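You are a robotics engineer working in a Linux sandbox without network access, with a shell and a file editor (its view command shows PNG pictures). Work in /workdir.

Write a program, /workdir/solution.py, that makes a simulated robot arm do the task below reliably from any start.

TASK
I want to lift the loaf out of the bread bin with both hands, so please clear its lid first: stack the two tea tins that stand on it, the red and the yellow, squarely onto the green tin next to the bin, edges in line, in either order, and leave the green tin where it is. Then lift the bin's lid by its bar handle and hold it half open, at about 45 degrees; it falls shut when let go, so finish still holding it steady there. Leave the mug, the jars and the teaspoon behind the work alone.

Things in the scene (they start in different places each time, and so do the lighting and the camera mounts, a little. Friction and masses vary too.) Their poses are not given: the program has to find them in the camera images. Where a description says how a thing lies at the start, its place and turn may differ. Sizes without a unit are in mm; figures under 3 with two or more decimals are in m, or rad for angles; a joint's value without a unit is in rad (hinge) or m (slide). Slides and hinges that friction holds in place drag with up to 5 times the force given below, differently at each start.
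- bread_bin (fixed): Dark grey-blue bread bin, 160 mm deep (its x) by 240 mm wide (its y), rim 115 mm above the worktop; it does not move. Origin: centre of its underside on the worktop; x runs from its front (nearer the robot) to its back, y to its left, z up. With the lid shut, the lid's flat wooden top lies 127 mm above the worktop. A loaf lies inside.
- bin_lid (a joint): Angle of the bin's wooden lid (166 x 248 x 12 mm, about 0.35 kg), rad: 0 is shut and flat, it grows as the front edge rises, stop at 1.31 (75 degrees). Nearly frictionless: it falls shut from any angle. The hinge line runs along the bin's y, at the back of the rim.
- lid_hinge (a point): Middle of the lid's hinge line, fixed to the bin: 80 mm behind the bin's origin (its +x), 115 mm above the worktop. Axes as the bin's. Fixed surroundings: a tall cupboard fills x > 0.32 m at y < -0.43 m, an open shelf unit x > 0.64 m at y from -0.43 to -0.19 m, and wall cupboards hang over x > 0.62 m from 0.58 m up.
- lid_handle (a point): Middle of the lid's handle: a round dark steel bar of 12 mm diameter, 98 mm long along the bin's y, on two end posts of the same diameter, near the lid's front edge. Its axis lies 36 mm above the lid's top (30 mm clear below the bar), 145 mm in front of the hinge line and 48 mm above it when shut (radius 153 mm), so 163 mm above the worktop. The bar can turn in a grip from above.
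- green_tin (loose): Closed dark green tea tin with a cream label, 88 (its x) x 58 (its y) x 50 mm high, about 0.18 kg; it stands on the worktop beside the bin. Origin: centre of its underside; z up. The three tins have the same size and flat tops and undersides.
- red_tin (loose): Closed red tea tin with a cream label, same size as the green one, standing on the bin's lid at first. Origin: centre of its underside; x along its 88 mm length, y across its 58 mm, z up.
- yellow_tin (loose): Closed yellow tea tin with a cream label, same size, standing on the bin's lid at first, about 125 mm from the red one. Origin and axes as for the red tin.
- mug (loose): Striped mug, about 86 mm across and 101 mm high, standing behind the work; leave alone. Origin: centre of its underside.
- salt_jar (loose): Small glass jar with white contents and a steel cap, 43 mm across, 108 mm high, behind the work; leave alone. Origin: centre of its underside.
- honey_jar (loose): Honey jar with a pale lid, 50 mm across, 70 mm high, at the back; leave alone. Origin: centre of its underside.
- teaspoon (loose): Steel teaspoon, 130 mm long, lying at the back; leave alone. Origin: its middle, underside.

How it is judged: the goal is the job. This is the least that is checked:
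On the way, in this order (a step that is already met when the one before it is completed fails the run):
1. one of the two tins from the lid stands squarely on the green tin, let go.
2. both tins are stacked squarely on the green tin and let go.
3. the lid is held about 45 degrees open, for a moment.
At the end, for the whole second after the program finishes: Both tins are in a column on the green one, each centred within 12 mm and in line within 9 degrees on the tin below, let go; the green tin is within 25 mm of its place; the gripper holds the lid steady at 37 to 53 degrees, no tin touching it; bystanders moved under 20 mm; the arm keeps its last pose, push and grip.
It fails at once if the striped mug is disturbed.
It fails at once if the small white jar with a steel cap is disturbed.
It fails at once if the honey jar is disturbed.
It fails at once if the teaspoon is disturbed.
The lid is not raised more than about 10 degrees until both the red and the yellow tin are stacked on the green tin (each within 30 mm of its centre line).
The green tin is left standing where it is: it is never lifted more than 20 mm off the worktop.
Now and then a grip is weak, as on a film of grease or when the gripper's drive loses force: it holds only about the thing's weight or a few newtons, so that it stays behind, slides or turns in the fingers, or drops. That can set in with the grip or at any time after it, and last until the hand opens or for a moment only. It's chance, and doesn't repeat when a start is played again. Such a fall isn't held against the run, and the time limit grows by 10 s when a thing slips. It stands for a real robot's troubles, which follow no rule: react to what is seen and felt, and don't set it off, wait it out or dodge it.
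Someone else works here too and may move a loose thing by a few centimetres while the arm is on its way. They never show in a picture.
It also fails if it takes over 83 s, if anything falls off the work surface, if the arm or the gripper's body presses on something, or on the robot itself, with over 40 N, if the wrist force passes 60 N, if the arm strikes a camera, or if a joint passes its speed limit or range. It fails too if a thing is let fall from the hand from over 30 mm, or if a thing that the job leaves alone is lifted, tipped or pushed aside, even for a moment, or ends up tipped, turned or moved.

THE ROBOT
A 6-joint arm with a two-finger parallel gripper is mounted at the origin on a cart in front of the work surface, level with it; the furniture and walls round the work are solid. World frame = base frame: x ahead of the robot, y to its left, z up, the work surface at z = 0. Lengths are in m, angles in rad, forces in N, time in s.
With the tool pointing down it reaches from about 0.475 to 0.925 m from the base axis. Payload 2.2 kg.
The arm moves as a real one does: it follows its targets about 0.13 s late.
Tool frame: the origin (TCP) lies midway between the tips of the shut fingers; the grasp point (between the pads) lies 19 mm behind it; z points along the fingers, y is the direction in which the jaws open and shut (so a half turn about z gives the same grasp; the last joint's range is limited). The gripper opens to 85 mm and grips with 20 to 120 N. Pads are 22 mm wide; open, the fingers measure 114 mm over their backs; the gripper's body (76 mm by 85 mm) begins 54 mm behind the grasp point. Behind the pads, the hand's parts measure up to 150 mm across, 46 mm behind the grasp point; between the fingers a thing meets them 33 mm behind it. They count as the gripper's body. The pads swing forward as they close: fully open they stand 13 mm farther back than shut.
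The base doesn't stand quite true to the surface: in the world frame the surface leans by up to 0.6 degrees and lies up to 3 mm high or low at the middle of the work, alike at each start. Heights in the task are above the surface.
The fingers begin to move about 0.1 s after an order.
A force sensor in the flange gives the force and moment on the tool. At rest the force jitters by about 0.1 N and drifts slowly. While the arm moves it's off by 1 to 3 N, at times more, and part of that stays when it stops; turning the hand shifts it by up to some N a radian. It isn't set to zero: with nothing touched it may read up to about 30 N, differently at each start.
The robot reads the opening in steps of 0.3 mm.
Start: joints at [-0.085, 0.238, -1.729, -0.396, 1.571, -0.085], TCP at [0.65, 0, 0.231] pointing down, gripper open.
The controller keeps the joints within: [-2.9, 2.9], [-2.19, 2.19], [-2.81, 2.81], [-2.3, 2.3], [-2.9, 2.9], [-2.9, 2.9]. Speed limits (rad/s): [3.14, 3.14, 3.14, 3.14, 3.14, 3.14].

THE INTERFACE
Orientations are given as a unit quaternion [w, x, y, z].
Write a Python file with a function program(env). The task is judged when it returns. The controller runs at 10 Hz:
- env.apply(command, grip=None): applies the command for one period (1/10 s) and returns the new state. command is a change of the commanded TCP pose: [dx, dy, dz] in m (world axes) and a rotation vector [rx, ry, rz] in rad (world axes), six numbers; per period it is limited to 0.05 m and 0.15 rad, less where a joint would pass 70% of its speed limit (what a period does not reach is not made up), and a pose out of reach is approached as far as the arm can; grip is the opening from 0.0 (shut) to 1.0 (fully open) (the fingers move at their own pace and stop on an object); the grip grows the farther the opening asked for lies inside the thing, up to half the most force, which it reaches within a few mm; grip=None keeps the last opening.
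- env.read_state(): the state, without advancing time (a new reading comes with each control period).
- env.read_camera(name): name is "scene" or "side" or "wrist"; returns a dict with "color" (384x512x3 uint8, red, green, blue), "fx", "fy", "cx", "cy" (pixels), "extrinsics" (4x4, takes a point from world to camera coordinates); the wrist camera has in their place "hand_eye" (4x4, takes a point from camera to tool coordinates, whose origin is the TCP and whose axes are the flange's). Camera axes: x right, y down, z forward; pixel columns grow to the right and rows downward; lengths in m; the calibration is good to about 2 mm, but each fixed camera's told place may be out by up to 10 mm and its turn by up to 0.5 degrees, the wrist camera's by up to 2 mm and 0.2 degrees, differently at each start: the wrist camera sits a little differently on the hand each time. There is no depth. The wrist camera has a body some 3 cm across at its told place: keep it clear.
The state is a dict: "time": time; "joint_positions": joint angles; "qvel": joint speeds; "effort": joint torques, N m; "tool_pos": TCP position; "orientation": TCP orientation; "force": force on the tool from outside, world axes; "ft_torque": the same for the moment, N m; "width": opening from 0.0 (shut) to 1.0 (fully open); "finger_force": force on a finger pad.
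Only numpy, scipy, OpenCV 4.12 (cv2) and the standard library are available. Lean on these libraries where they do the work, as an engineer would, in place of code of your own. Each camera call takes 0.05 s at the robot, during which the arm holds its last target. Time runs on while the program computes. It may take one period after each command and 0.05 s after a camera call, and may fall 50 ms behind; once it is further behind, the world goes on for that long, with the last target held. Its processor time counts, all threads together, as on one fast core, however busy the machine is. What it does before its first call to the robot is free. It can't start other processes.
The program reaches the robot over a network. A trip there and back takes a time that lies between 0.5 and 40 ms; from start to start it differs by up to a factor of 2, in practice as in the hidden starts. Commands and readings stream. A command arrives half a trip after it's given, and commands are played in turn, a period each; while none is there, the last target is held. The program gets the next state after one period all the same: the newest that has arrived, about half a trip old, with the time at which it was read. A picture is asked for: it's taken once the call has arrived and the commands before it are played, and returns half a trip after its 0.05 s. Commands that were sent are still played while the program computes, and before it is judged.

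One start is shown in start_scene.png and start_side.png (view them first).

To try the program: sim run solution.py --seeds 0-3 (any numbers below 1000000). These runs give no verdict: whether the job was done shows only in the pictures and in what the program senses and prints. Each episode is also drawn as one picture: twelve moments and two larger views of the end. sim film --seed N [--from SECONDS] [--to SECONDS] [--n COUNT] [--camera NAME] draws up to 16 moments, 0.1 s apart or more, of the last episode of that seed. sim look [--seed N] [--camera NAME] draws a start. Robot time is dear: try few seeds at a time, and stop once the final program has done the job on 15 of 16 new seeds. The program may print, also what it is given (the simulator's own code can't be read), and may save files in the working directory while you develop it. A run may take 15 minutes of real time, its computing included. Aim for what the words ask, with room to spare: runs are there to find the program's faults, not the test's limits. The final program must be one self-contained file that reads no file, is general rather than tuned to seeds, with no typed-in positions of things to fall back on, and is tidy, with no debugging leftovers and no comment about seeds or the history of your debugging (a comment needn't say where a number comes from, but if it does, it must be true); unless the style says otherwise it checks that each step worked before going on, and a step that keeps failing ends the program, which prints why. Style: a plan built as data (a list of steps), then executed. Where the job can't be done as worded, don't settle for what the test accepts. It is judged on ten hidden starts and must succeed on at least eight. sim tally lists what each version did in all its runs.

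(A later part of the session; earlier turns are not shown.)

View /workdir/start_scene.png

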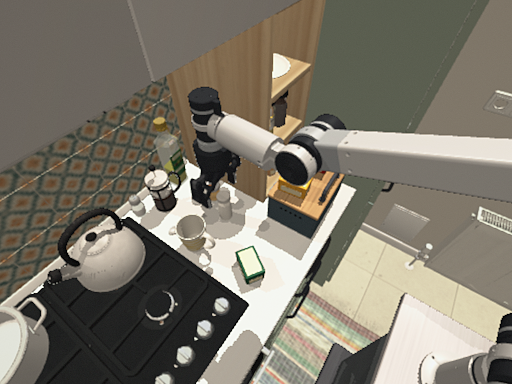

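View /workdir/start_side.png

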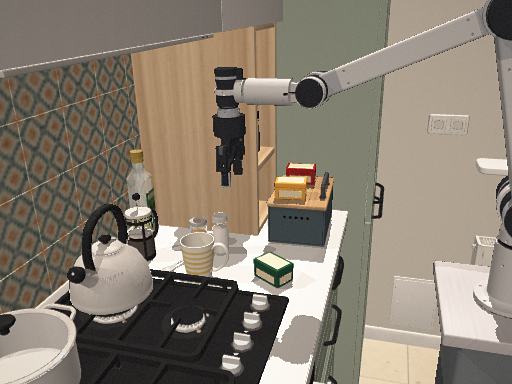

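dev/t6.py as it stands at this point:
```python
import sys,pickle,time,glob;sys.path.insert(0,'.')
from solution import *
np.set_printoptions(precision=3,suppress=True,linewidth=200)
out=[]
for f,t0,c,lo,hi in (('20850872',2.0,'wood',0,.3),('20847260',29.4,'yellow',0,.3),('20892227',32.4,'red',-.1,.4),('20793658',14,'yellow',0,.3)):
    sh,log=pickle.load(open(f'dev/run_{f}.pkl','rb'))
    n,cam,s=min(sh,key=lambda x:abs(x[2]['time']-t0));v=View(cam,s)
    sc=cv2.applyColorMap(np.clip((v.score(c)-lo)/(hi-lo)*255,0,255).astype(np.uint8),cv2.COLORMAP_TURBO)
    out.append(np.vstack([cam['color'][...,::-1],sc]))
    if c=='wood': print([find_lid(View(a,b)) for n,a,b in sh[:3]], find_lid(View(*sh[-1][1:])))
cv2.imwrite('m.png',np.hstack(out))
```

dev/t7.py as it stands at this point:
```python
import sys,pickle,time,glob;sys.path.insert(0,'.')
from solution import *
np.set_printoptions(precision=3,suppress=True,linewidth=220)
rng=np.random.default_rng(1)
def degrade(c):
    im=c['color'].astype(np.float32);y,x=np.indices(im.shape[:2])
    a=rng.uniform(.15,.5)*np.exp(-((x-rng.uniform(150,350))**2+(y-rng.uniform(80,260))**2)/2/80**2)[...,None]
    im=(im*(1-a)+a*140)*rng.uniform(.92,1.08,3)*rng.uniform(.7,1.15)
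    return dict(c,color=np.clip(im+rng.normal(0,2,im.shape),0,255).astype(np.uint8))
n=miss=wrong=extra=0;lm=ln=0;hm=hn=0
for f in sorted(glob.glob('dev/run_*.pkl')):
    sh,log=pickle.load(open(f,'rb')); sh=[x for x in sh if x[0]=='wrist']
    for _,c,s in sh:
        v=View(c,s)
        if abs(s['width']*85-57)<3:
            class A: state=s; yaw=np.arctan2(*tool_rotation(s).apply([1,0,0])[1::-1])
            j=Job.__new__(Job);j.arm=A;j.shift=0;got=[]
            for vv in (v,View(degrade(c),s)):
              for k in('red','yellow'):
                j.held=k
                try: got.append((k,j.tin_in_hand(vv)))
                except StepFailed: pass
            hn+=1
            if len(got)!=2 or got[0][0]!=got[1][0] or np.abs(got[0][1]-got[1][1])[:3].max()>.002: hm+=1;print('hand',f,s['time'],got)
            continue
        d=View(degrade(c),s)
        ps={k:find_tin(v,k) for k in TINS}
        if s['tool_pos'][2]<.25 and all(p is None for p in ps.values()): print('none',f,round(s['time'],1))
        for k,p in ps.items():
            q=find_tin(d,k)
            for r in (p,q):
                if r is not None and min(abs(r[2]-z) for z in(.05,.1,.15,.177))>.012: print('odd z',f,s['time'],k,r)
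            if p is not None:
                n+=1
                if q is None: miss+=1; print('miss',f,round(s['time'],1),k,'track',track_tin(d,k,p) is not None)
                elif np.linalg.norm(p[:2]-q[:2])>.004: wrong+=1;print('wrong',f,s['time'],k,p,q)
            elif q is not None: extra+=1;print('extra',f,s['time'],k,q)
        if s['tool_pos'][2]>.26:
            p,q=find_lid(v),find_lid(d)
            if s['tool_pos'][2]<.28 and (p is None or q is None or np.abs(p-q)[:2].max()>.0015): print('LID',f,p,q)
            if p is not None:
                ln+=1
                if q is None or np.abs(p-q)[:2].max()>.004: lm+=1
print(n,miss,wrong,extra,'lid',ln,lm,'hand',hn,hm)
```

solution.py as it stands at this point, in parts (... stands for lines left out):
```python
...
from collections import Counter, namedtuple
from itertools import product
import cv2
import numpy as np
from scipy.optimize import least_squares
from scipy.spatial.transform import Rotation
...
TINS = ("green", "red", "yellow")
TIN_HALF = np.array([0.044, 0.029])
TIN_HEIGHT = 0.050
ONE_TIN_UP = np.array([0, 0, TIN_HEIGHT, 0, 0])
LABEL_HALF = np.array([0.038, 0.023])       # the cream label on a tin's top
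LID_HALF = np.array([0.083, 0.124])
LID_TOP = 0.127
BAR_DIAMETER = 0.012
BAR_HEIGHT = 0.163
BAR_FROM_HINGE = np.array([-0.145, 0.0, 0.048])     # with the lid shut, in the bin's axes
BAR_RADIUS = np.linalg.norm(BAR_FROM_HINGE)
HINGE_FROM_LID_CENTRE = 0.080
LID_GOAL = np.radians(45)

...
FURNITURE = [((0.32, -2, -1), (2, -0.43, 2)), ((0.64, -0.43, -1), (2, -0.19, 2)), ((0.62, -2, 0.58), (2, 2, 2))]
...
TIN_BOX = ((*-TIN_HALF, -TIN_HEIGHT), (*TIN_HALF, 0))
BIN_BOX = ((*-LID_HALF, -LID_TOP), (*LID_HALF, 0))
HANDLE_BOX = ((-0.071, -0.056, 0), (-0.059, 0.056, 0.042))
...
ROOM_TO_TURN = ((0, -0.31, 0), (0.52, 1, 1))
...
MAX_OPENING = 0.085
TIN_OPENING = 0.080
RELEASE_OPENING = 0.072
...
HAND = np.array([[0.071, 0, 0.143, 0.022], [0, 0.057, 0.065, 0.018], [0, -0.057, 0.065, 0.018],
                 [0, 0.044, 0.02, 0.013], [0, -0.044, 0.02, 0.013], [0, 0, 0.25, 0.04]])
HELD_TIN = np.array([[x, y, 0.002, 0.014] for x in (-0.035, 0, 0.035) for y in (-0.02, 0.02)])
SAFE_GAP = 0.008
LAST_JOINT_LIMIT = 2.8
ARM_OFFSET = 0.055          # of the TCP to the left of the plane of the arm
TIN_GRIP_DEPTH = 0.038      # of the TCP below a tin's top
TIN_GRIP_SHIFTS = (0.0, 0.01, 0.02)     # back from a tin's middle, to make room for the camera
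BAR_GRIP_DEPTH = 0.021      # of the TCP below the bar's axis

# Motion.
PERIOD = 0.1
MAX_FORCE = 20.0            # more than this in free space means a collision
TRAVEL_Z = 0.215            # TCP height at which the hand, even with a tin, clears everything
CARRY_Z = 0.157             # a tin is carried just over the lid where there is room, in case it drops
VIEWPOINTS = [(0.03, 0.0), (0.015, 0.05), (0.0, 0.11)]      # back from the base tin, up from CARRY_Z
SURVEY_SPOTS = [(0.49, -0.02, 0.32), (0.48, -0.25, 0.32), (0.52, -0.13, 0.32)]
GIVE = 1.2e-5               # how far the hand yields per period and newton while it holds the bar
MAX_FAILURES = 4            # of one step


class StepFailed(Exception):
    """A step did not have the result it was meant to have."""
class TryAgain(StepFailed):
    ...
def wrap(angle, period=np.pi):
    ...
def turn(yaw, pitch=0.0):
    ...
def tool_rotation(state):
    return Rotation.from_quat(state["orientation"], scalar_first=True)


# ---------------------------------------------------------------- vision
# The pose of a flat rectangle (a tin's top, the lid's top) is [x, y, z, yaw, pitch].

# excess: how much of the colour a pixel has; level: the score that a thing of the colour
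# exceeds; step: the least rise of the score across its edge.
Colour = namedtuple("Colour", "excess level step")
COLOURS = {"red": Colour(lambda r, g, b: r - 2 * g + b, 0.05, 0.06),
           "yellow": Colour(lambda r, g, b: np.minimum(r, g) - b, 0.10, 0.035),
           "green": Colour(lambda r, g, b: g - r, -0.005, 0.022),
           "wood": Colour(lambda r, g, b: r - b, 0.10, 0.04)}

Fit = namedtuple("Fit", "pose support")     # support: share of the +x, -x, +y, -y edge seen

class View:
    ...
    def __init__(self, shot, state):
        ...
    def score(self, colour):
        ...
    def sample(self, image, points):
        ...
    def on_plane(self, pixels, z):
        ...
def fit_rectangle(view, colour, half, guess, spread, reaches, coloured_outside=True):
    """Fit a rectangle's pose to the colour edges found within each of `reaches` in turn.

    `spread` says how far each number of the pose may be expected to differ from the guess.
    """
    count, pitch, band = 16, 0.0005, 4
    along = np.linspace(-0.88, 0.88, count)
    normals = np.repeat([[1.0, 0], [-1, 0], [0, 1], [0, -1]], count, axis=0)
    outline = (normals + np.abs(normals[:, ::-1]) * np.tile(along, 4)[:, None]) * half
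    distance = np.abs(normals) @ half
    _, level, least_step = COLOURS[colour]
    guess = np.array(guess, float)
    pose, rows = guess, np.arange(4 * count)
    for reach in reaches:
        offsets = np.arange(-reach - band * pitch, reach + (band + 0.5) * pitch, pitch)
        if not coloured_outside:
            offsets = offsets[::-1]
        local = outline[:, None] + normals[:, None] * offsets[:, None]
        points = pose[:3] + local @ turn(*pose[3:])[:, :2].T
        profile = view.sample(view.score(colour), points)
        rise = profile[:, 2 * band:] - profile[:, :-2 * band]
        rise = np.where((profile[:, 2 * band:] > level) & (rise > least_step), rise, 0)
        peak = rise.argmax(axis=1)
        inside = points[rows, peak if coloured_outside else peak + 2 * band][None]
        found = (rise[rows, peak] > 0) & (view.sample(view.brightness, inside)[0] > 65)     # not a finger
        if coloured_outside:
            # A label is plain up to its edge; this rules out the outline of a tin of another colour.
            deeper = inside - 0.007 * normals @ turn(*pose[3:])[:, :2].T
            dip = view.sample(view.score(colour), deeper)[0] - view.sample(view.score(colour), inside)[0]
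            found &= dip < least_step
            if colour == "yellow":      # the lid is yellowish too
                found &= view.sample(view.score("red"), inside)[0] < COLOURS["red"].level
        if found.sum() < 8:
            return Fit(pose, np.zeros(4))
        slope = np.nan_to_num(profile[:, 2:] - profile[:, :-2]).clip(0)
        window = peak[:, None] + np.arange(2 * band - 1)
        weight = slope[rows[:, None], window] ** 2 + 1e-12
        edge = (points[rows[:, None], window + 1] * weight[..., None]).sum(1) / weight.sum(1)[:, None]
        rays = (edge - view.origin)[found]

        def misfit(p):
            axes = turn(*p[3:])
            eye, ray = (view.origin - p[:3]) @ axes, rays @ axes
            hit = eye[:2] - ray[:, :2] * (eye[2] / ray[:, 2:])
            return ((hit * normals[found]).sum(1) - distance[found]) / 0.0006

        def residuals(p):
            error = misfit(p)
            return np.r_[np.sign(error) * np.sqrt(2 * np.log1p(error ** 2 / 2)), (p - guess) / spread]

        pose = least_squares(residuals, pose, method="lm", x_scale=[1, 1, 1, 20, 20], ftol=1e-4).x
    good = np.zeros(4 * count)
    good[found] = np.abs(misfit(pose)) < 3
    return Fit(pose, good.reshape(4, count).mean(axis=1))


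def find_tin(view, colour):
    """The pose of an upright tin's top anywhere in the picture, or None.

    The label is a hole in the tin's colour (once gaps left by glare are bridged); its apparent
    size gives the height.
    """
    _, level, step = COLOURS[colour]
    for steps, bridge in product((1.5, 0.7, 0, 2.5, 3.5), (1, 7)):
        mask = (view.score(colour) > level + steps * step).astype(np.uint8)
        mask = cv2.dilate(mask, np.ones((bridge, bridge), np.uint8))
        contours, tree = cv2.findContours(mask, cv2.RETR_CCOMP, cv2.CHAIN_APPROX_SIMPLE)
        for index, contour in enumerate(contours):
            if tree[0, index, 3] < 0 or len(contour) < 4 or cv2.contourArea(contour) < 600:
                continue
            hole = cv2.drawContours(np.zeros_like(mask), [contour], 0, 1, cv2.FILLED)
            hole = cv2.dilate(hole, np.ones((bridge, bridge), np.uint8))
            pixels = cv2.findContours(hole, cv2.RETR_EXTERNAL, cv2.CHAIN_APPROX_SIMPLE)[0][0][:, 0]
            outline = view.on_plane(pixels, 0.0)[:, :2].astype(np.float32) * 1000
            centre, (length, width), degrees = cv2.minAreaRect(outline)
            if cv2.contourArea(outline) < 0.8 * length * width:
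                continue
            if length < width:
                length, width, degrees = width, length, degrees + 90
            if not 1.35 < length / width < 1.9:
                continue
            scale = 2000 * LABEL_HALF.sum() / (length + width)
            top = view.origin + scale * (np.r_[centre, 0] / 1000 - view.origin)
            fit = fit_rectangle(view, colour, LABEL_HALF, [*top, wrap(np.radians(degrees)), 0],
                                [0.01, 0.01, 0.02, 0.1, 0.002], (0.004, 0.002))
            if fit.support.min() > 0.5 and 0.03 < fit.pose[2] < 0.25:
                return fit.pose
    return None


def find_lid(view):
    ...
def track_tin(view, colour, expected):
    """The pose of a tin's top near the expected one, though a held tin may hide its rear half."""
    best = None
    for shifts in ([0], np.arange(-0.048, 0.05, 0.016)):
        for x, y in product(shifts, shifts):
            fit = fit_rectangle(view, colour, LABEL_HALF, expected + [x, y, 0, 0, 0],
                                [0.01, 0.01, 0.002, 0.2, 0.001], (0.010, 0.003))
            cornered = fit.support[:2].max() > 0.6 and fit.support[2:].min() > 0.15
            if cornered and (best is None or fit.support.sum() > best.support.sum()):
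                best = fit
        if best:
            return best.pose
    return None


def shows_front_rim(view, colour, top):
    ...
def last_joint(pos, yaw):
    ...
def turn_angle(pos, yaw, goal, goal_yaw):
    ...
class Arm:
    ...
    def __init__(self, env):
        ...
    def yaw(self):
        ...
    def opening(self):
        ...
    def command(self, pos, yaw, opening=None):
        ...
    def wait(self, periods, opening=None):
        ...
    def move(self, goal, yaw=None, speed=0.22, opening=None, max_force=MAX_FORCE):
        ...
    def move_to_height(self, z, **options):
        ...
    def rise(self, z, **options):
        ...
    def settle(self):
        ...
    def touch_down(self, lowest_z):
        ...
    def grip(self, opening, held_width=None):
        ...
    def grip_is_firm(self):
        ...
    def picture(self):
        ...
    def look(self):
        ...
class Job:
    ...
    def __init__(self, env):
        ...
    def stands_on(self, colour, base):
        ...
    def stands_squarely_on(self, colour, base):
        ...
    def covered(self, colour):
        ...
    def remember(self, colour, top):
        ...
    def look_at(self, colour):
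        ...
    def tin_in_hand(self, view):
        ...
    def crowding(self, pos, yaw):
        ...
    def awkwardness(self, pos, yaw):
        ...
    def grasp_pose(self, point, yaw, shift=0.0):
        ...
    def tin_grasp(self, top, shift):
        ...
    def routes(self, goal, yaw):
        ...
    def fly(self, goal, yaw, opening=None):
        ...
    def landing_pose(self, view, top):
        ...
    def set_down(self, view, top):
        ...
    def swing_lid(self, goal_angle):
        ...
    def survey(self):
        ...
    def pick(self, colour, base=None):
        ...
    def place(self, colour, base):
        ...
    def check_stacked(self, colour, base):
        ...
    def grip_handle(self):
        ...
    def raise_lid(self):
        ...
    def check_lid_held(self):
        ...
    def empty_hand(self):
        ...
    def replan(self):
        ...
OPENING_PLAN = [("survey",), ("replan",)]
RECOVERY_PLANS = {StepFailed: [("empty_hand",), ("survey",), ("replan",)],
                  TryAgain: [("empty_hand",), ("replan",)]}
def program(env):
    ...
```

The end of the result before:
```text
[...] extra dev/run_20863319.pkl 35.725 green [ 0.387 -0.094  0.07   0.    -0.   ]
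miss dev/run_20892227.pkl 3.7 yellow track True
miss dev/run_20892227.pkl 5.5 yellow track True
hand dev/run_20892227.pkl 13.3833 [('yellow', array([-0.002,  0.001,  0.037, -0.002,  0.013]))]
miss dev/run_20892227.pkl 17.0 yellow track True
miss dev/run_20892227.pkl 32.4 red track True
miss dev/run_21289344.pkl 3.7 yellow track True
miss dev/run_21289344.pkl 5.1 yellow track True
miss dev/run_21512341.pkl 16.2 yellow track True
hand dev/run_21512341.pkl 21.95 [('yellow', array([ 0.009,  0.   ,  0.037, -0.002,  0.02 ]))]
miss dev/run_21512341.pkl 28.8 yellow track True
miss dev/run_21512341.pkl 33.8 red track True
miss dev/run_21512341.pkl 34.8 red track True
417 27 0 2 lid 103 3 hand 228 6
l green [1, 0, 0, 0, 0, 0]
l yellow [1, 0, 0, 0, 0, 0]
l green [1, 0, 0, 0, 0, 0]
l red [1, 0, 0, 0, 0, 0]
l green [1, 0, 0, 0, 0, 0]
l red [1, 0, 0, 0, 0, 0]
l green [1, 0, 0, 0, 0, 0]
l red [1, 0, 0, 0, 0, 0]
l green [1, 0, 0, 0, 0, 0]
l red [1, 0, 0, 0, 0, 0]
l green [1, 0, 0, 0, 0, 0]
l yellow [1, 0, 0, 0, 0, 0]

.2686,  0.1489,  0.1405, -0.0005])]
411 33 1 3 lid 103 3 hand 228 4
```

```bash
cd /workdir; python3 - <<'E'
s=open('solution.py').read()
def rep(a,b):
    global s
    assert s.count(a)==1,(s.count(a),a)
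    s=s.replace(a,b)
rep("b, 0.10, 0.035)","b, 0.07, 0.028)")
rep("b, 0.05, 0.06)","b, 0.04, 0.05)")
rep("found &= dip < least_step","found &= dip < 1.3 * least_step")
rep("def find_tin(",'''def onto_level(view, top):
    """Slide a tin's pose along the line of sight to near a height at which a tin's top can be.

    Height from apparent size is off by some percent of the distance, as blur shrinks the label.
    """
    level = TIN_LEVELS[np.abs(TIN_LEVELS - top[2]).argmin()]
    z = np.clip(top[2], level - 0.004, level + 0.004)
    sight = top[:3] - view.origin
    return np.r_[top[:3] + sight * (z - top[2]) / sight[2], top[3:]]


def find_tin(''')
rep('''            if fit.support.min() > 0.5 and 0.03 < fit.pose[2] < 0.25:
                return fit.pose
''','''            if fit.support.min() > 0.5 and fit.support.sum() > 3 and np.abs(TIN_LEVELS - fit.pose[2]).min() < 0.022:
                return onto_level(view, fit.pose)
''')
rep("            return best.pose\n","            return onto_level(view, best.pose)\n")
rep("BAR_DIAMETER = ","TIN_LEVELS = np.array([0, TIN_HEIGHT, 2 * TIN_HEIGHT, LID_TOP]) + TIN_HEIGHT       # of a tin's top\nBAR_DIAMETER = ")
rep("SURVEY_SPOTS = [(0.49, -0.02, 0.32), (0.48, -0.25, 0.32), (0.52, -0.13, 0.32)]","""# Camera stations: two that cover the worktop, then more for anything still missing.
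SURVEY_SPOTS = [(0.49, -0.02, 0.32), (0.48, -0.25, 0.32), (0.52, -0.13, 0.32), (0.52, 0.04, 0.25), (0.50, -0.29, 0.25)]""")
open('solution.py','w').write(s)
E
python3 dev/t7.py | grep -v "track True"; python3 dev/t3.py | tail -14 | cut -c18-|tr '\n' ' '; python3 - <<'E'
import sys,pickle;sys.path.insert(0,'/workdir')
from solution import *
sh,log=pickle.load(open('/workdir/dev/run_21512341.pkl','rb'))
for n,c,s in sh[:10]: print(find_tin(View(c,s),'green'))
top=np.array([0.4651,-0.0093,0.0517,0.5034,0])
print([shows_front_rim(View(c,s),'green',top) for n,c,s in sh if 21<s['time']<22.5 or 25<s['time']<26])
E
```

```text
hand dev/run_20152021.pkl 17.7417 [('yellow', array([-0.001, -0.   ,  0.037,  0.   ,  0.017]))]
none dev/run_20436022.pkl 3.0
extra dev/run_20436022.pkl 2.9667 yellow [ 0.532 -0.08   0.177 -0.02   0.001]
none dev/run_20566153.pkl 7.8
extra dev/run_20566153.pkl 7.8333 yellow [ 0.55  -0.229  0.179  0.154 -0.001]
hand dev/run_20566153.pkl 9.1083 [('yellow', array([0.   , 0.   , 0.037, 0.001, 0.015]))]
hand dev/run_20584232.pkl 47.6333 [('yellow', array([-0.001, -0.001,  0.037,  0.   ,  0.004])), ('red', array([ 0.014, -0.001,  0.059, -0.002,  0.011]))]
hand dev/run_20855479.pkl 8.2833 [('yellow', array([-0.001,  0.002,  0.037, -0.001,  0.01 ]))]
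hand dev/run_20855479.pkl 9.0667 [('yellow', array([-0.001,  0.002,  0.037,  0.   ,  0.017]))]
none dev/run_20855479.pkl 28.1
extra dev/run_20863319.pkl 35.725 green [ 0.379 -0.086  0.054  0.    -0.   ]
hand dev/run_21512341.pkl 21.95 [('yellow', array([ 0.009,  0.   ,  0.037, -0.002,  0.02 ]))]
416 13 0 3 lid 103 3 hand 228 6
pkl green [1, 0, 0, 0, 0, 0] pkl yellow [1, 0, 0, 0, 0, 0] pkl green [1, 0, 0, 0, 0, 0] pkl red [1, 0, 0, 0, 0, 0] pkl green [1, 0, 0, 0, 0, 0] pkl red [1, 0, 0, 0, 0, 0] pkl green [1, 0, 0, 0, 0, 0] pkl red [1, 0, 0, 0, 0, 0] pkl green [1, 0, 0, 0, 0, 0] pkl red [1, 0, 0, 0, 0, 0] pkl green [1, 0, 0, 0, 0, 0] pkl yellow [1, 0, 0, 0, 0, 0]  -0.2686,  0.1489,  0.1405, -0.0005])] [ 4.66710853e-01 -8.12016365e-03  5.38754622e-02  4.99694928e-01
 -2.04282272e-04]
None
[ 4.65858443e-01 -7.61710389e-03  5.04357589e-02  5.01297082e-01
  3.99999291e-04]
[ 4.66661059e-01 -8.03314149e-03  5.36840299e-02  5.04451665e-01
 -2.15745987e-04]
None
[ 4.65982735e-01 -7.79549115e-03  5.08179352e-02  4.98394166e-01
  3.88278218e-04]
[ 4.66678137e-01 -7.98010840e-03  5.38685453e-02  5.04227397e-01
 -1.96153734e-04]
[ 4.66826005e-01 -8.61088789e-03  5.25974562e-02  5.02245182e-01
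  3.49033872e-04]
[ 4.65959004e-01 -8.85733903e-03  5.29885809e-02  5.02458855e-01
 -5.70607468e-05]
None
[np.True_, np.True_]
```

```bash
cd /workdir; cat > dev/t12.py <<'E'
exec(open('dev/t7.py').read().split('n=miss=')[0])
out=[]
for f,t0,top in (('20566153',7.8,[.55,-.229,.179,.154,0]),('20566153',9.1,None),('20855479',8.3,None),('21512341',21.9,None)):
    sh,log=pickle.load(open(f'dev/run_{f}.pkl','rb'))
    n,cam,s=min(sh,key=lambda x:abs(x[2]['time']-t0));yaw=np.arctan2(*tool_rotation(s).apply([1,0,0])[1::-1])
    g=top or [*(s['tool_pos']+turn(yaw)@[.01*(f[1]=='1'),0,.038]),yaw,0]
    F=lambda c:fit_rectangle(View(c,s),'yellow',LABEL_HALF,g,[.02,.02,.02,.02,.2],(.012,.005,.002))
    print(f,F(cam).support)
    if top is None:
        D=[degrade(cam) for i in range(20)];S=[F(d).support for d in D];k=np.argmin([min(x[0]-.2,*x[2:]) for x in S]);cam=D[k];print('   ',S[k],sum(min(x[0]-.2,*x[2:])<=.4 for x in S))
    v=View(cam,s)
    out.append(np.vstack([cam['color'][...,::-1]]+[cv2.applyColorMap(np.clip((v.score(c)-lo)/(hi-lo)*255,0,255).astype(np.uint8),cv2.COLORMAP_TURBO) for c,lo,hi in(('yellow',0,.3),('red',-.1,.1))]))
cv2.imwrite('m.png',np.hstack(out))
E
python3 dev/t12.py
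```

View /workdir/m.png

```text
20566153 [1.    0.5   1.    0.938]
20566153 [0.562 0.    0.688 0.812]
    [0.375 0.    0.688 0.812] 9
20855479 [0.75  0.    0.812 0.812]
    [0.688 0.    0.812 0.812] 0
21512341 [1.    0.    1.    0.938]
    [0. 0. 0. 0.] 1
```

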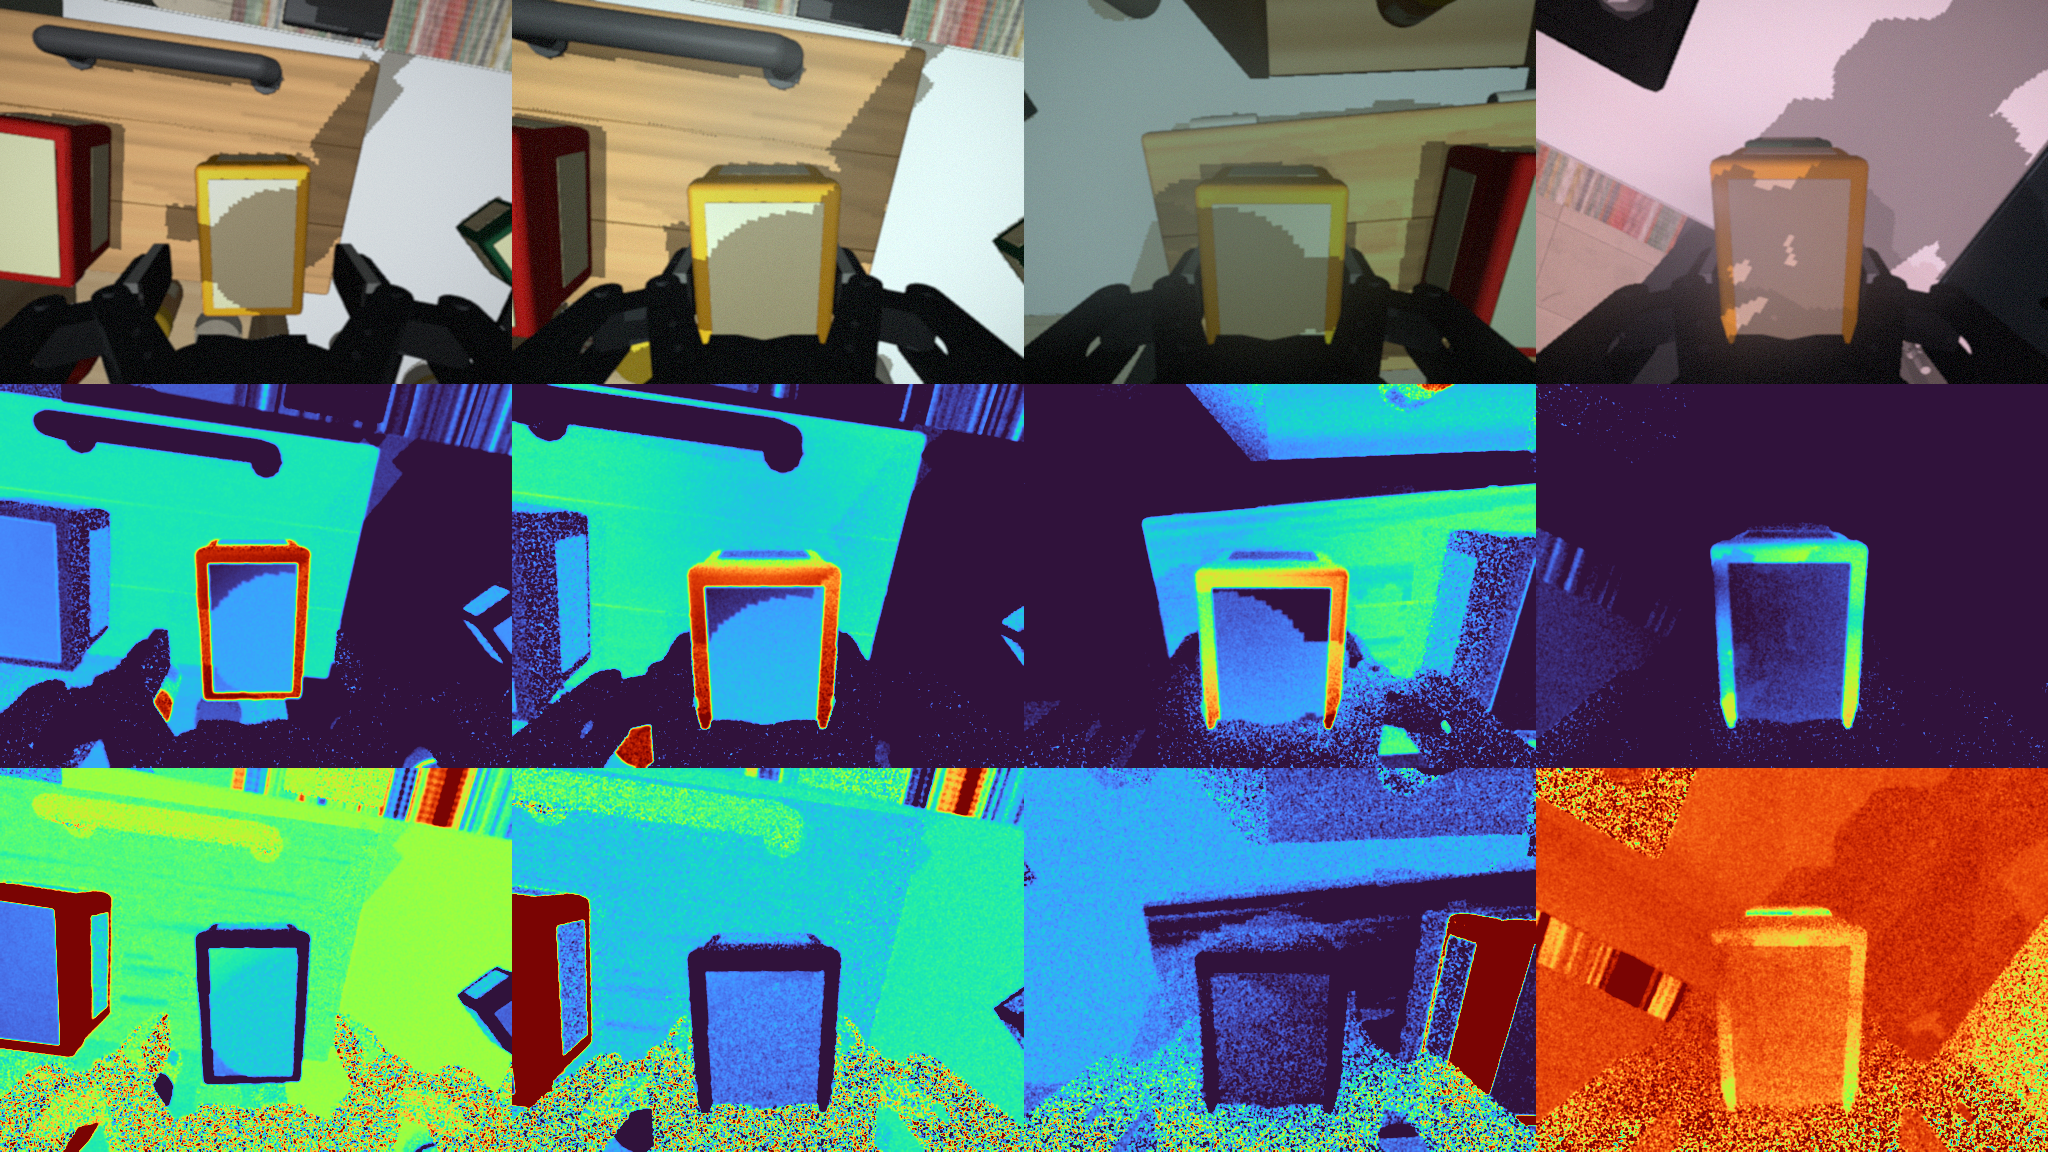

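```bash
cd /workdir; python3 - <<'E'
s=open('solution.py').read()
i=s.index("        if coloured_outside:\n            # A label is plain");j=s.index("        if found.sum()")
s=s[:i]+'''        if colour == "green":       # nor the outline of another tin, whose label is greener than its rim
            deeper = inside - 0.007 * normals @ turn(*pose[3:])[:, :2].T
            dip = view.sample(view.score(colour), deeper) - view.sample(view.score(colour), inside)
            found &= dip[0] < 0.04
        if colour == "yellow":      # nor the outline of the red tin on the yellowish lid
            found &= view.sample(view.score("red"), inside)[0] < 0.10
'''+s[j:]
open('solution.py','w').write(s)
E
python3 dev/t7.py; sed -i 's/default_rng(1)/default_rng(2)/' dev/t7.py;  python3 dev/t7.py | grep -v "track True"; python3 dev/t3.py | tail -2; sed -n 78,250p solution.py; tail -32 solution.py
```

```text
extra dev/run_20122139.pkl 33.4167 green [ 0.397 -0.103  0.096  0.021  0.001]
hand dev/run_20152021.pkl 17.7417 [('yellow', array([-0.001, -0.   ,  0.037,  0.   ,  0.017])), ('red', array([ 0.012, -0.   ,  0.059,  0.006,  0.1  ])), ('yellow', array([-0.001, -0.   ,  0.037, -0.001,  0.022]))]
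miss dev/run_20168758.pkl 3.2 green track True
miss dev/run_20168758.pkl 11.9 green track True
none dev/run_20436022.pkl 3.0
extra dev/run_20436022.pkl 2.9667 yellow [ 0.532 -0.08   0.177 -0.02   0.001]
hand dev/run_20507308.pkl 22.35 [('yellow', array([-0.001, -0.001,  0.038,  0.001,  0.013])), ('red', array([ 0.012, -0.   ,  0.055,  0.001, -0.167])), ('yellow', array([-0.001, -0.001,  0.038,  0.001,  0.027]))]
miss dev/run_20584232.pkl 42.8 red track True
hand dev/run_20584232.pkl 47.6333 [('yellow', array([-0.001, -0.001,  0.037,  0.   ,  0.004])), ('red', array([ 0.014, -0.001,  0.059,  0.003,  0.016])), ('yellow', array([-0.001, -0.001,  0.037,  0.001,  0.002]))]
miss dev/run_20657912.pkl 18.1 green track True
miss dev/run_20657912.pkl 24.5 green track True
miss dev/run_20793658.pkl 18.3 green track True
miss dev/run_20793658.pkl 23.5 green track True
miss dev/run_20847260.pkl 29.4 yellow track True
none dev/run_20855479.pkl 28.1
extra dev/run_20863319.pkl 35.725 green [ 0.379 -0.086  0.054  0.    -0.   ]
miss dev/run_21512341.pkl 28.8 yellow track True
miss dev/run_21512341.pkl 33.8 red track True
miss dev/run_21512341.pkl 34.8 red track True
417 11 0 3 lid 103 3 hand 228 3
none dev/run_20436022.pkl 3.0
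wrong dev/run_20847260.pkl 3.7 green [ 0.575  0.001  0.054 -0.916 -0.001] [ 0.418 -0.111  0.173 -0.008 -0.001]
hand dev/run_20850872.pkl 18.8417 [('yellow', array([-0.001,  0.001,  0.037, -0.   ,  0.007])), ('red', array([0.013, 0.   , 0.059, 0.01 , 0.098])), ('yellow', array([-0.001,  0.001,  0.037,  0.001,  0.005]))]
none dev/run_20855479.pkl 28.1
hand dev/run_20855479.pkl 36.7333 [('red', array([-0.   ,  0.002,  0.038, -0.006,  0.125])), ('red', array([ 0.001,  0.002,  0.036, -0.003, -0.051]))]
417 14 1 0 lid 103 3 hand 228 2
96 96
[array([ 0.5654, -0.2686,  0.1489,  0.1405, -0.0005])]
# ---------------------------------------------------------------- geometry

def wrap(angle, period=np.pi):
    """The equivalent angle nearest to zero; tins and grasps repeat every half turn."""
    return (angle + period / 2) % period - period / 2


def turn(yaw, pitch=0.0):
    """Rotation matrix: yaw about the vertical, then pitch about the turned y axis."""
    c, s, cp, sp = np.cos(yaw), np.sin(yaw), np.cos(pitch), np.sin(pitch)
    return np.array([[c * cp, -s, c * sp], [s * cp, c, s * sp], [-sp, 0.0, cp]])


def tool_rotation(state):
    return Rotation.from_quat(state["orientation"], scalar_first=True)


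# ---------------------------------------------------------------- vision
# The pose of a flat rectangle (a tin's top, the lid's top) is [x, y, z, yaw, pitch].

# excess: how much of the colour a pixel has; level: the score that a thing of the colour
# exceeds; step: the least rise of the score across its edge.
Colour = namedtuple("Colour", "excess level step")
COLOURS = {"red": Colour(lambda r, g, b: r - 2 * g + b, 0.04, 0.05),
           "yellow": Colour(lambda r, g, b: np.minimum(r, g) - b, 0.07, 0.028),
           "green": Colour(lambda r, g, b: g - r, -0.005, 0.022),
           "wood": Colour(lambda r, g, b: r - b, 0.10, 0.04)}

Fit = namedtuple("Fit", "pose support")     # support: share of the +x, -x, +y, -y edge seen


class View:
    """A wrist camera picture together with the place it was taken from."""

    def __init__(self, shot, state):
        tool = tool_rotation(state).as_matrix()
        hand_eye = np.asarray(shot["hand_eye"])
        self.origin = state["tool_pos"] + tool @ hand_eye[:3, 3]
        intrinsics = np.array([[shot["fx"], 0, shot["cx"]], [0, shot["fy"], shot["cy"]], [0, 0, 1]])
        self.projection = intrinsics @ (tool @ hand_eye[:3, :3]).T
        self.channels = cv2.split(cv2.GaussianBlur(shot["color"].astype(np.float32), (0, 0), 0.8))
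        self.brightness = sum(self.channels)
        self.scores = {}

    def score(self, colour):
        """How much each pixel has the colour, as a ratio that shadows hardly change."""
        if colour not in self.scores:
            self.scores[colour] = COLOURS[colour].excess(*self.channels) / (self.brightness + 30)
        return self.scores[colour]

    def sample(self, image, points):
        """The image's values at a 2-D array of world points; NaN outside the picture."""
        p = ((points - self.origin) @ self.projection.T).astype(np.float32)
        return cv2.remap(image, p[..., 0] / p[..., 2], p[..., 1] / p[..., 2],
                         cv2.INTER_LINEAR, borderValue=np.nan)

    def on_plane(self, pixels, z):
        """The world points at height z that are seen at the pixels."""
        rays = np.c_[pixels, np.ones(len(pixels))] @ np.linalg.inv(self.projection).T
        return self.origin + rays * ((z - self.origin[2]) / rays[:, 2:])


def fit_rectangle(view, colour, half, guess, spread, reaches, coloured_outside=True):
    """Fit a rectangle's pose to the colour edges found within each of `reaches` in turn.

    `spread` says how far each number of the pose may be expected to differ from the guess.
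    """
    count, pitch, band = 16, 0.0005, 4
    along = np.linspace(-0.88, 0.88, count)
    normals = np.repeat([[1.0, 0], [-1, 0], [0, 1], [0, -1]], count, axis=0)
    outline = (normals + np.abs(normals[:, ::-1]) * np.tile(along, 4)[:, None]) * half
    distance = np.abs(normals) @ half
    _, level, least_step = COLOURS[colour]
    guess = np.array(guess, float)
    pose, rows = guess, np.arange(4 * count)
    for reach in reaches:
        offsets = np.arange(-reach - band * pitch, reach + (band + 0.5) * pitch, pitch)
        if not coloured_outside:
            offsets = offsets[::-1]
        local = outline[:, None] + normals[:, None] * offsets[:, None]
        points = pose[:3] + local @ turn(*pose[3:])[:, :2].T
        profile = view.sample(view.score(colour), points)
        rise = profile[:, 2 * band:] - profile[:, :-2 * band]
        rise = np.where((profile[:, 2 * band:] > level) & (rise > least_step), rise, 0)
        peak = rise.argmax(axis=1)
        inside = points[rows, peak if coloured_outside else peak + 2 * band][None]
        found = (rise[rows, peak] > 0) & (view.sample(view.brightness, inside)[0] > 65)     # not a finger
        if colour == "green":       # nor the outline of another tin, whose label is greener than its rim
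            deeper = inside - 0.007 * normals @ turn(*pose[3:])[:, :2].T
            dip = view.sample(view.score(colour), deeper) - view.sample(view.score(colour), inside)
            found &= dip[0] < 0.04
        if colour == "yellow":      # nor the outline of the red tin on the yellowish lid
            found &= view.sample(view.score("red"), inside)[0] < 0.10
        if found.sum() < 8:
            return Fit(pose, np.zeros(4))
        slope = np.nan_to_num(profile[:, 2:] - profile[:, :-2]).clip(0)
        window = peak[:, None] + np.arange(2 * band - 1)
        weight = slope[rows[:, None], window] ** 2 + 1e-12
        edge = (points[rows[:, None], window + 1] * weight[..., None]).sum(1) / weight.sum(1)[:, None]
        rays = (edge - view.origin)[found]

        def misfit(p):
            axes = turn(*p[3:])
            eye, ray = (view.origin - p[:3]) @ axes, rays @ axes
            hit = eye[:2] - ray[:, :2] * (eye[2] / ray[:, 2:])
            return ((hit * normals[found]).sum(1) - distance[found]) / 0.0006

        def residuals(p):
            error = misfit(p)
            return np.r_[np.sign(error) * np.sqrt(2 * np.log1p(error ** 2 / 2)), (p - guess) / spread]

        pose = least_squares(residuals, pose, method="lm", x_scale=[1, 1, 1, 20, 20], ftol=1e-4).x
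    good = np.zeros(4 * count)
    good[found] = np.abs(misfit(pose)) < 3
    return Fit(pose, good.reshape(4, count).mean(axis=1))


def onto_level(view, top):
    """Slide a tin's pose along the line of sight to near a height at which a tin's top can be.

    Height from apparent size is off by some percent of the distance, as blur shrinks the label.
    """
    level = TIN_LEVELS[np.abs(TIN_LEVELS - top[2]).argmin()]
    z = np.clip(top[2], level - 0.004, level + 0.004)
    sight = top[:3] - view.origin
    return np.r_[top[:3] + sight * (z - top[2]) / sight[2], top[3:]]


def find_tin(view, colour):
    """The pose of an upright tin's top anywhere in the picture, or None.

    The label is a hole in the tin's colour (once gaps left by glare are bridged); its apparent
    size gives the height.
    """
    _, level, step = COLOURS[colour]
    for steps, bridge in product((1.5, 0.7, 0, 2.5, 3.5), (1, 7)):
        mask = (view.score(colour) > level + steps * step).astype(np.uint8)
        mask = cv2.dilate(mask, np.ones((bridge, bridge), np.uint8))
        contours, tree = cv2.findContours(mask, cv2.RETR_CCOMP, cv2.CHAIN_APPROX_SIMPLE)
        for index, contour in enumerate(contours):
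            if tree[0, index, 3] < 0 or len(contour) < 4 or cv2.contourArea(contour) < 600:
                continue
            hole = cv2.drawContours(np.zeros_like(mask), [contour], 0, 1, cv2.FILLED)
            hole = cv2.dilate(hole, np.ones((bridge, bridge), np.uint8))
            pixels = cv2.findContours(hole, cv2.RETR_EXTERNAL, cv2.CHAIN_APPROX_SIMPLE)[0][0][:, 0]
            outline = view.on_plane(pixels, 0.0)[:, :2].astype(np.float32) * 1000
            centre, (length, width), degrees = cv2.minAreaRect(outline)
            if cv2.contourArea(outline) < 0.8 * length * width:
                continue
            if length < width:
                length, width, degrees = width, length, degrees + 90
            if not 1.35 < length / width < 1.9:
                continue
            scale = 2000 * LABEL_HALF.sum() / (length + width)
            top = view.origin + scale * (np.r_[centre, 0] / 1000 - view.origin)
            fit = fit_rectangle(view, colour, LABEL_HALF, [*top, wrap(np.radians(degrees)), 0],
                                [0.01, 0.01, 0.02, 0.1, 0.002], (0.004, 0.002))
            if fit.support.min() > 0.5 and fit.support.sum() > 3 and np.abs(TIN_LEVELS - fit.pose[2]).min() < 0.022:
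                return onto_level(view, fit.pose)
    return None


def find_lid(view):
    """The pose of the shut lid's top, or None if too little of its outline is in the picture."""
    cell = 0.004
    grid = (np.indices((130, 170)).transpose(1, 2, 0) - [75, 85]) * cell + view.origin[:2]
    points = np.dstack([grid, np.full(grid.shape[:2], LID_TOP)])
    wood = np.nan_to_num(view.sample(view.score("wood"), points).clip(0.06, 0.2) - 0.13)
    spots = (np.indices((85, 85)).transpose(1, 2, 0) - 42) * cell
    best = (-np.inf,)
    for yaw in np.radians(np.arange(-36, 37, 4)):
        outside = (np.abs(spots @ turn(yaw)[:2, :2]) - LID_HALF).max(axis=2)
        template = np.select([outside < -0.016, outside < 0, outside < 0.016], [0.2, 1.0, -1.0])
            np.linalg.norm(self.tins[colour][:2] - self.tins["green"][:2])))
        plan = []
        for colour, base in zip(order, ["green", order[0]]):
            if plan or not self.stands_squarely_on(colour, base):
                plan += [("pick", colour, base), ("place", colour, base), ("check_stacked", colour, base)]
        if self.covered(order[0]) and not self.stands_squarely_on(order[0], "green"):
            plan = [("pick", order[1]), ("empty_hand",)] + plan
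        return plan + [("grip_handle",), ("raise_lid",), ("check_lid_held",)]


# A step is the name of a method of Job and its arguments; a step may return further steps.
OPENING_PLAN = [("survey",), ("replan",)]
RECOVERY_PLANS = {StepFailed: [("empty_hand",), ("survey",), ("replan",)],
                  TryAgain: [("empty_hand",), ("replan",)]}


def program(env):
    job = Job(env)
    plan, failures = list(OPENING_PLAN), Counter()
    while plan:
        step = plan.pop(0)
        name = " ".join(step)
        try:
            plan = (getattr(job, step[0])(*step[1:]) or []) + plan
            print(f"{job.arm.state['time']:5.1f} s  {name}")
        except StepFailed as failure:
            print(f"{job.arm.state['time']:5.1f} s  {name} FAILED: {failure}")
            failures[step] += 1
            if failures[step] == MAX_FAILURES:
                print(f"Giving up: '{name}' failed {MAX_FAILURES} times, last because {failure}.")
                return
            plan = list(RECOVERY_PLANS[type(failure)])
```

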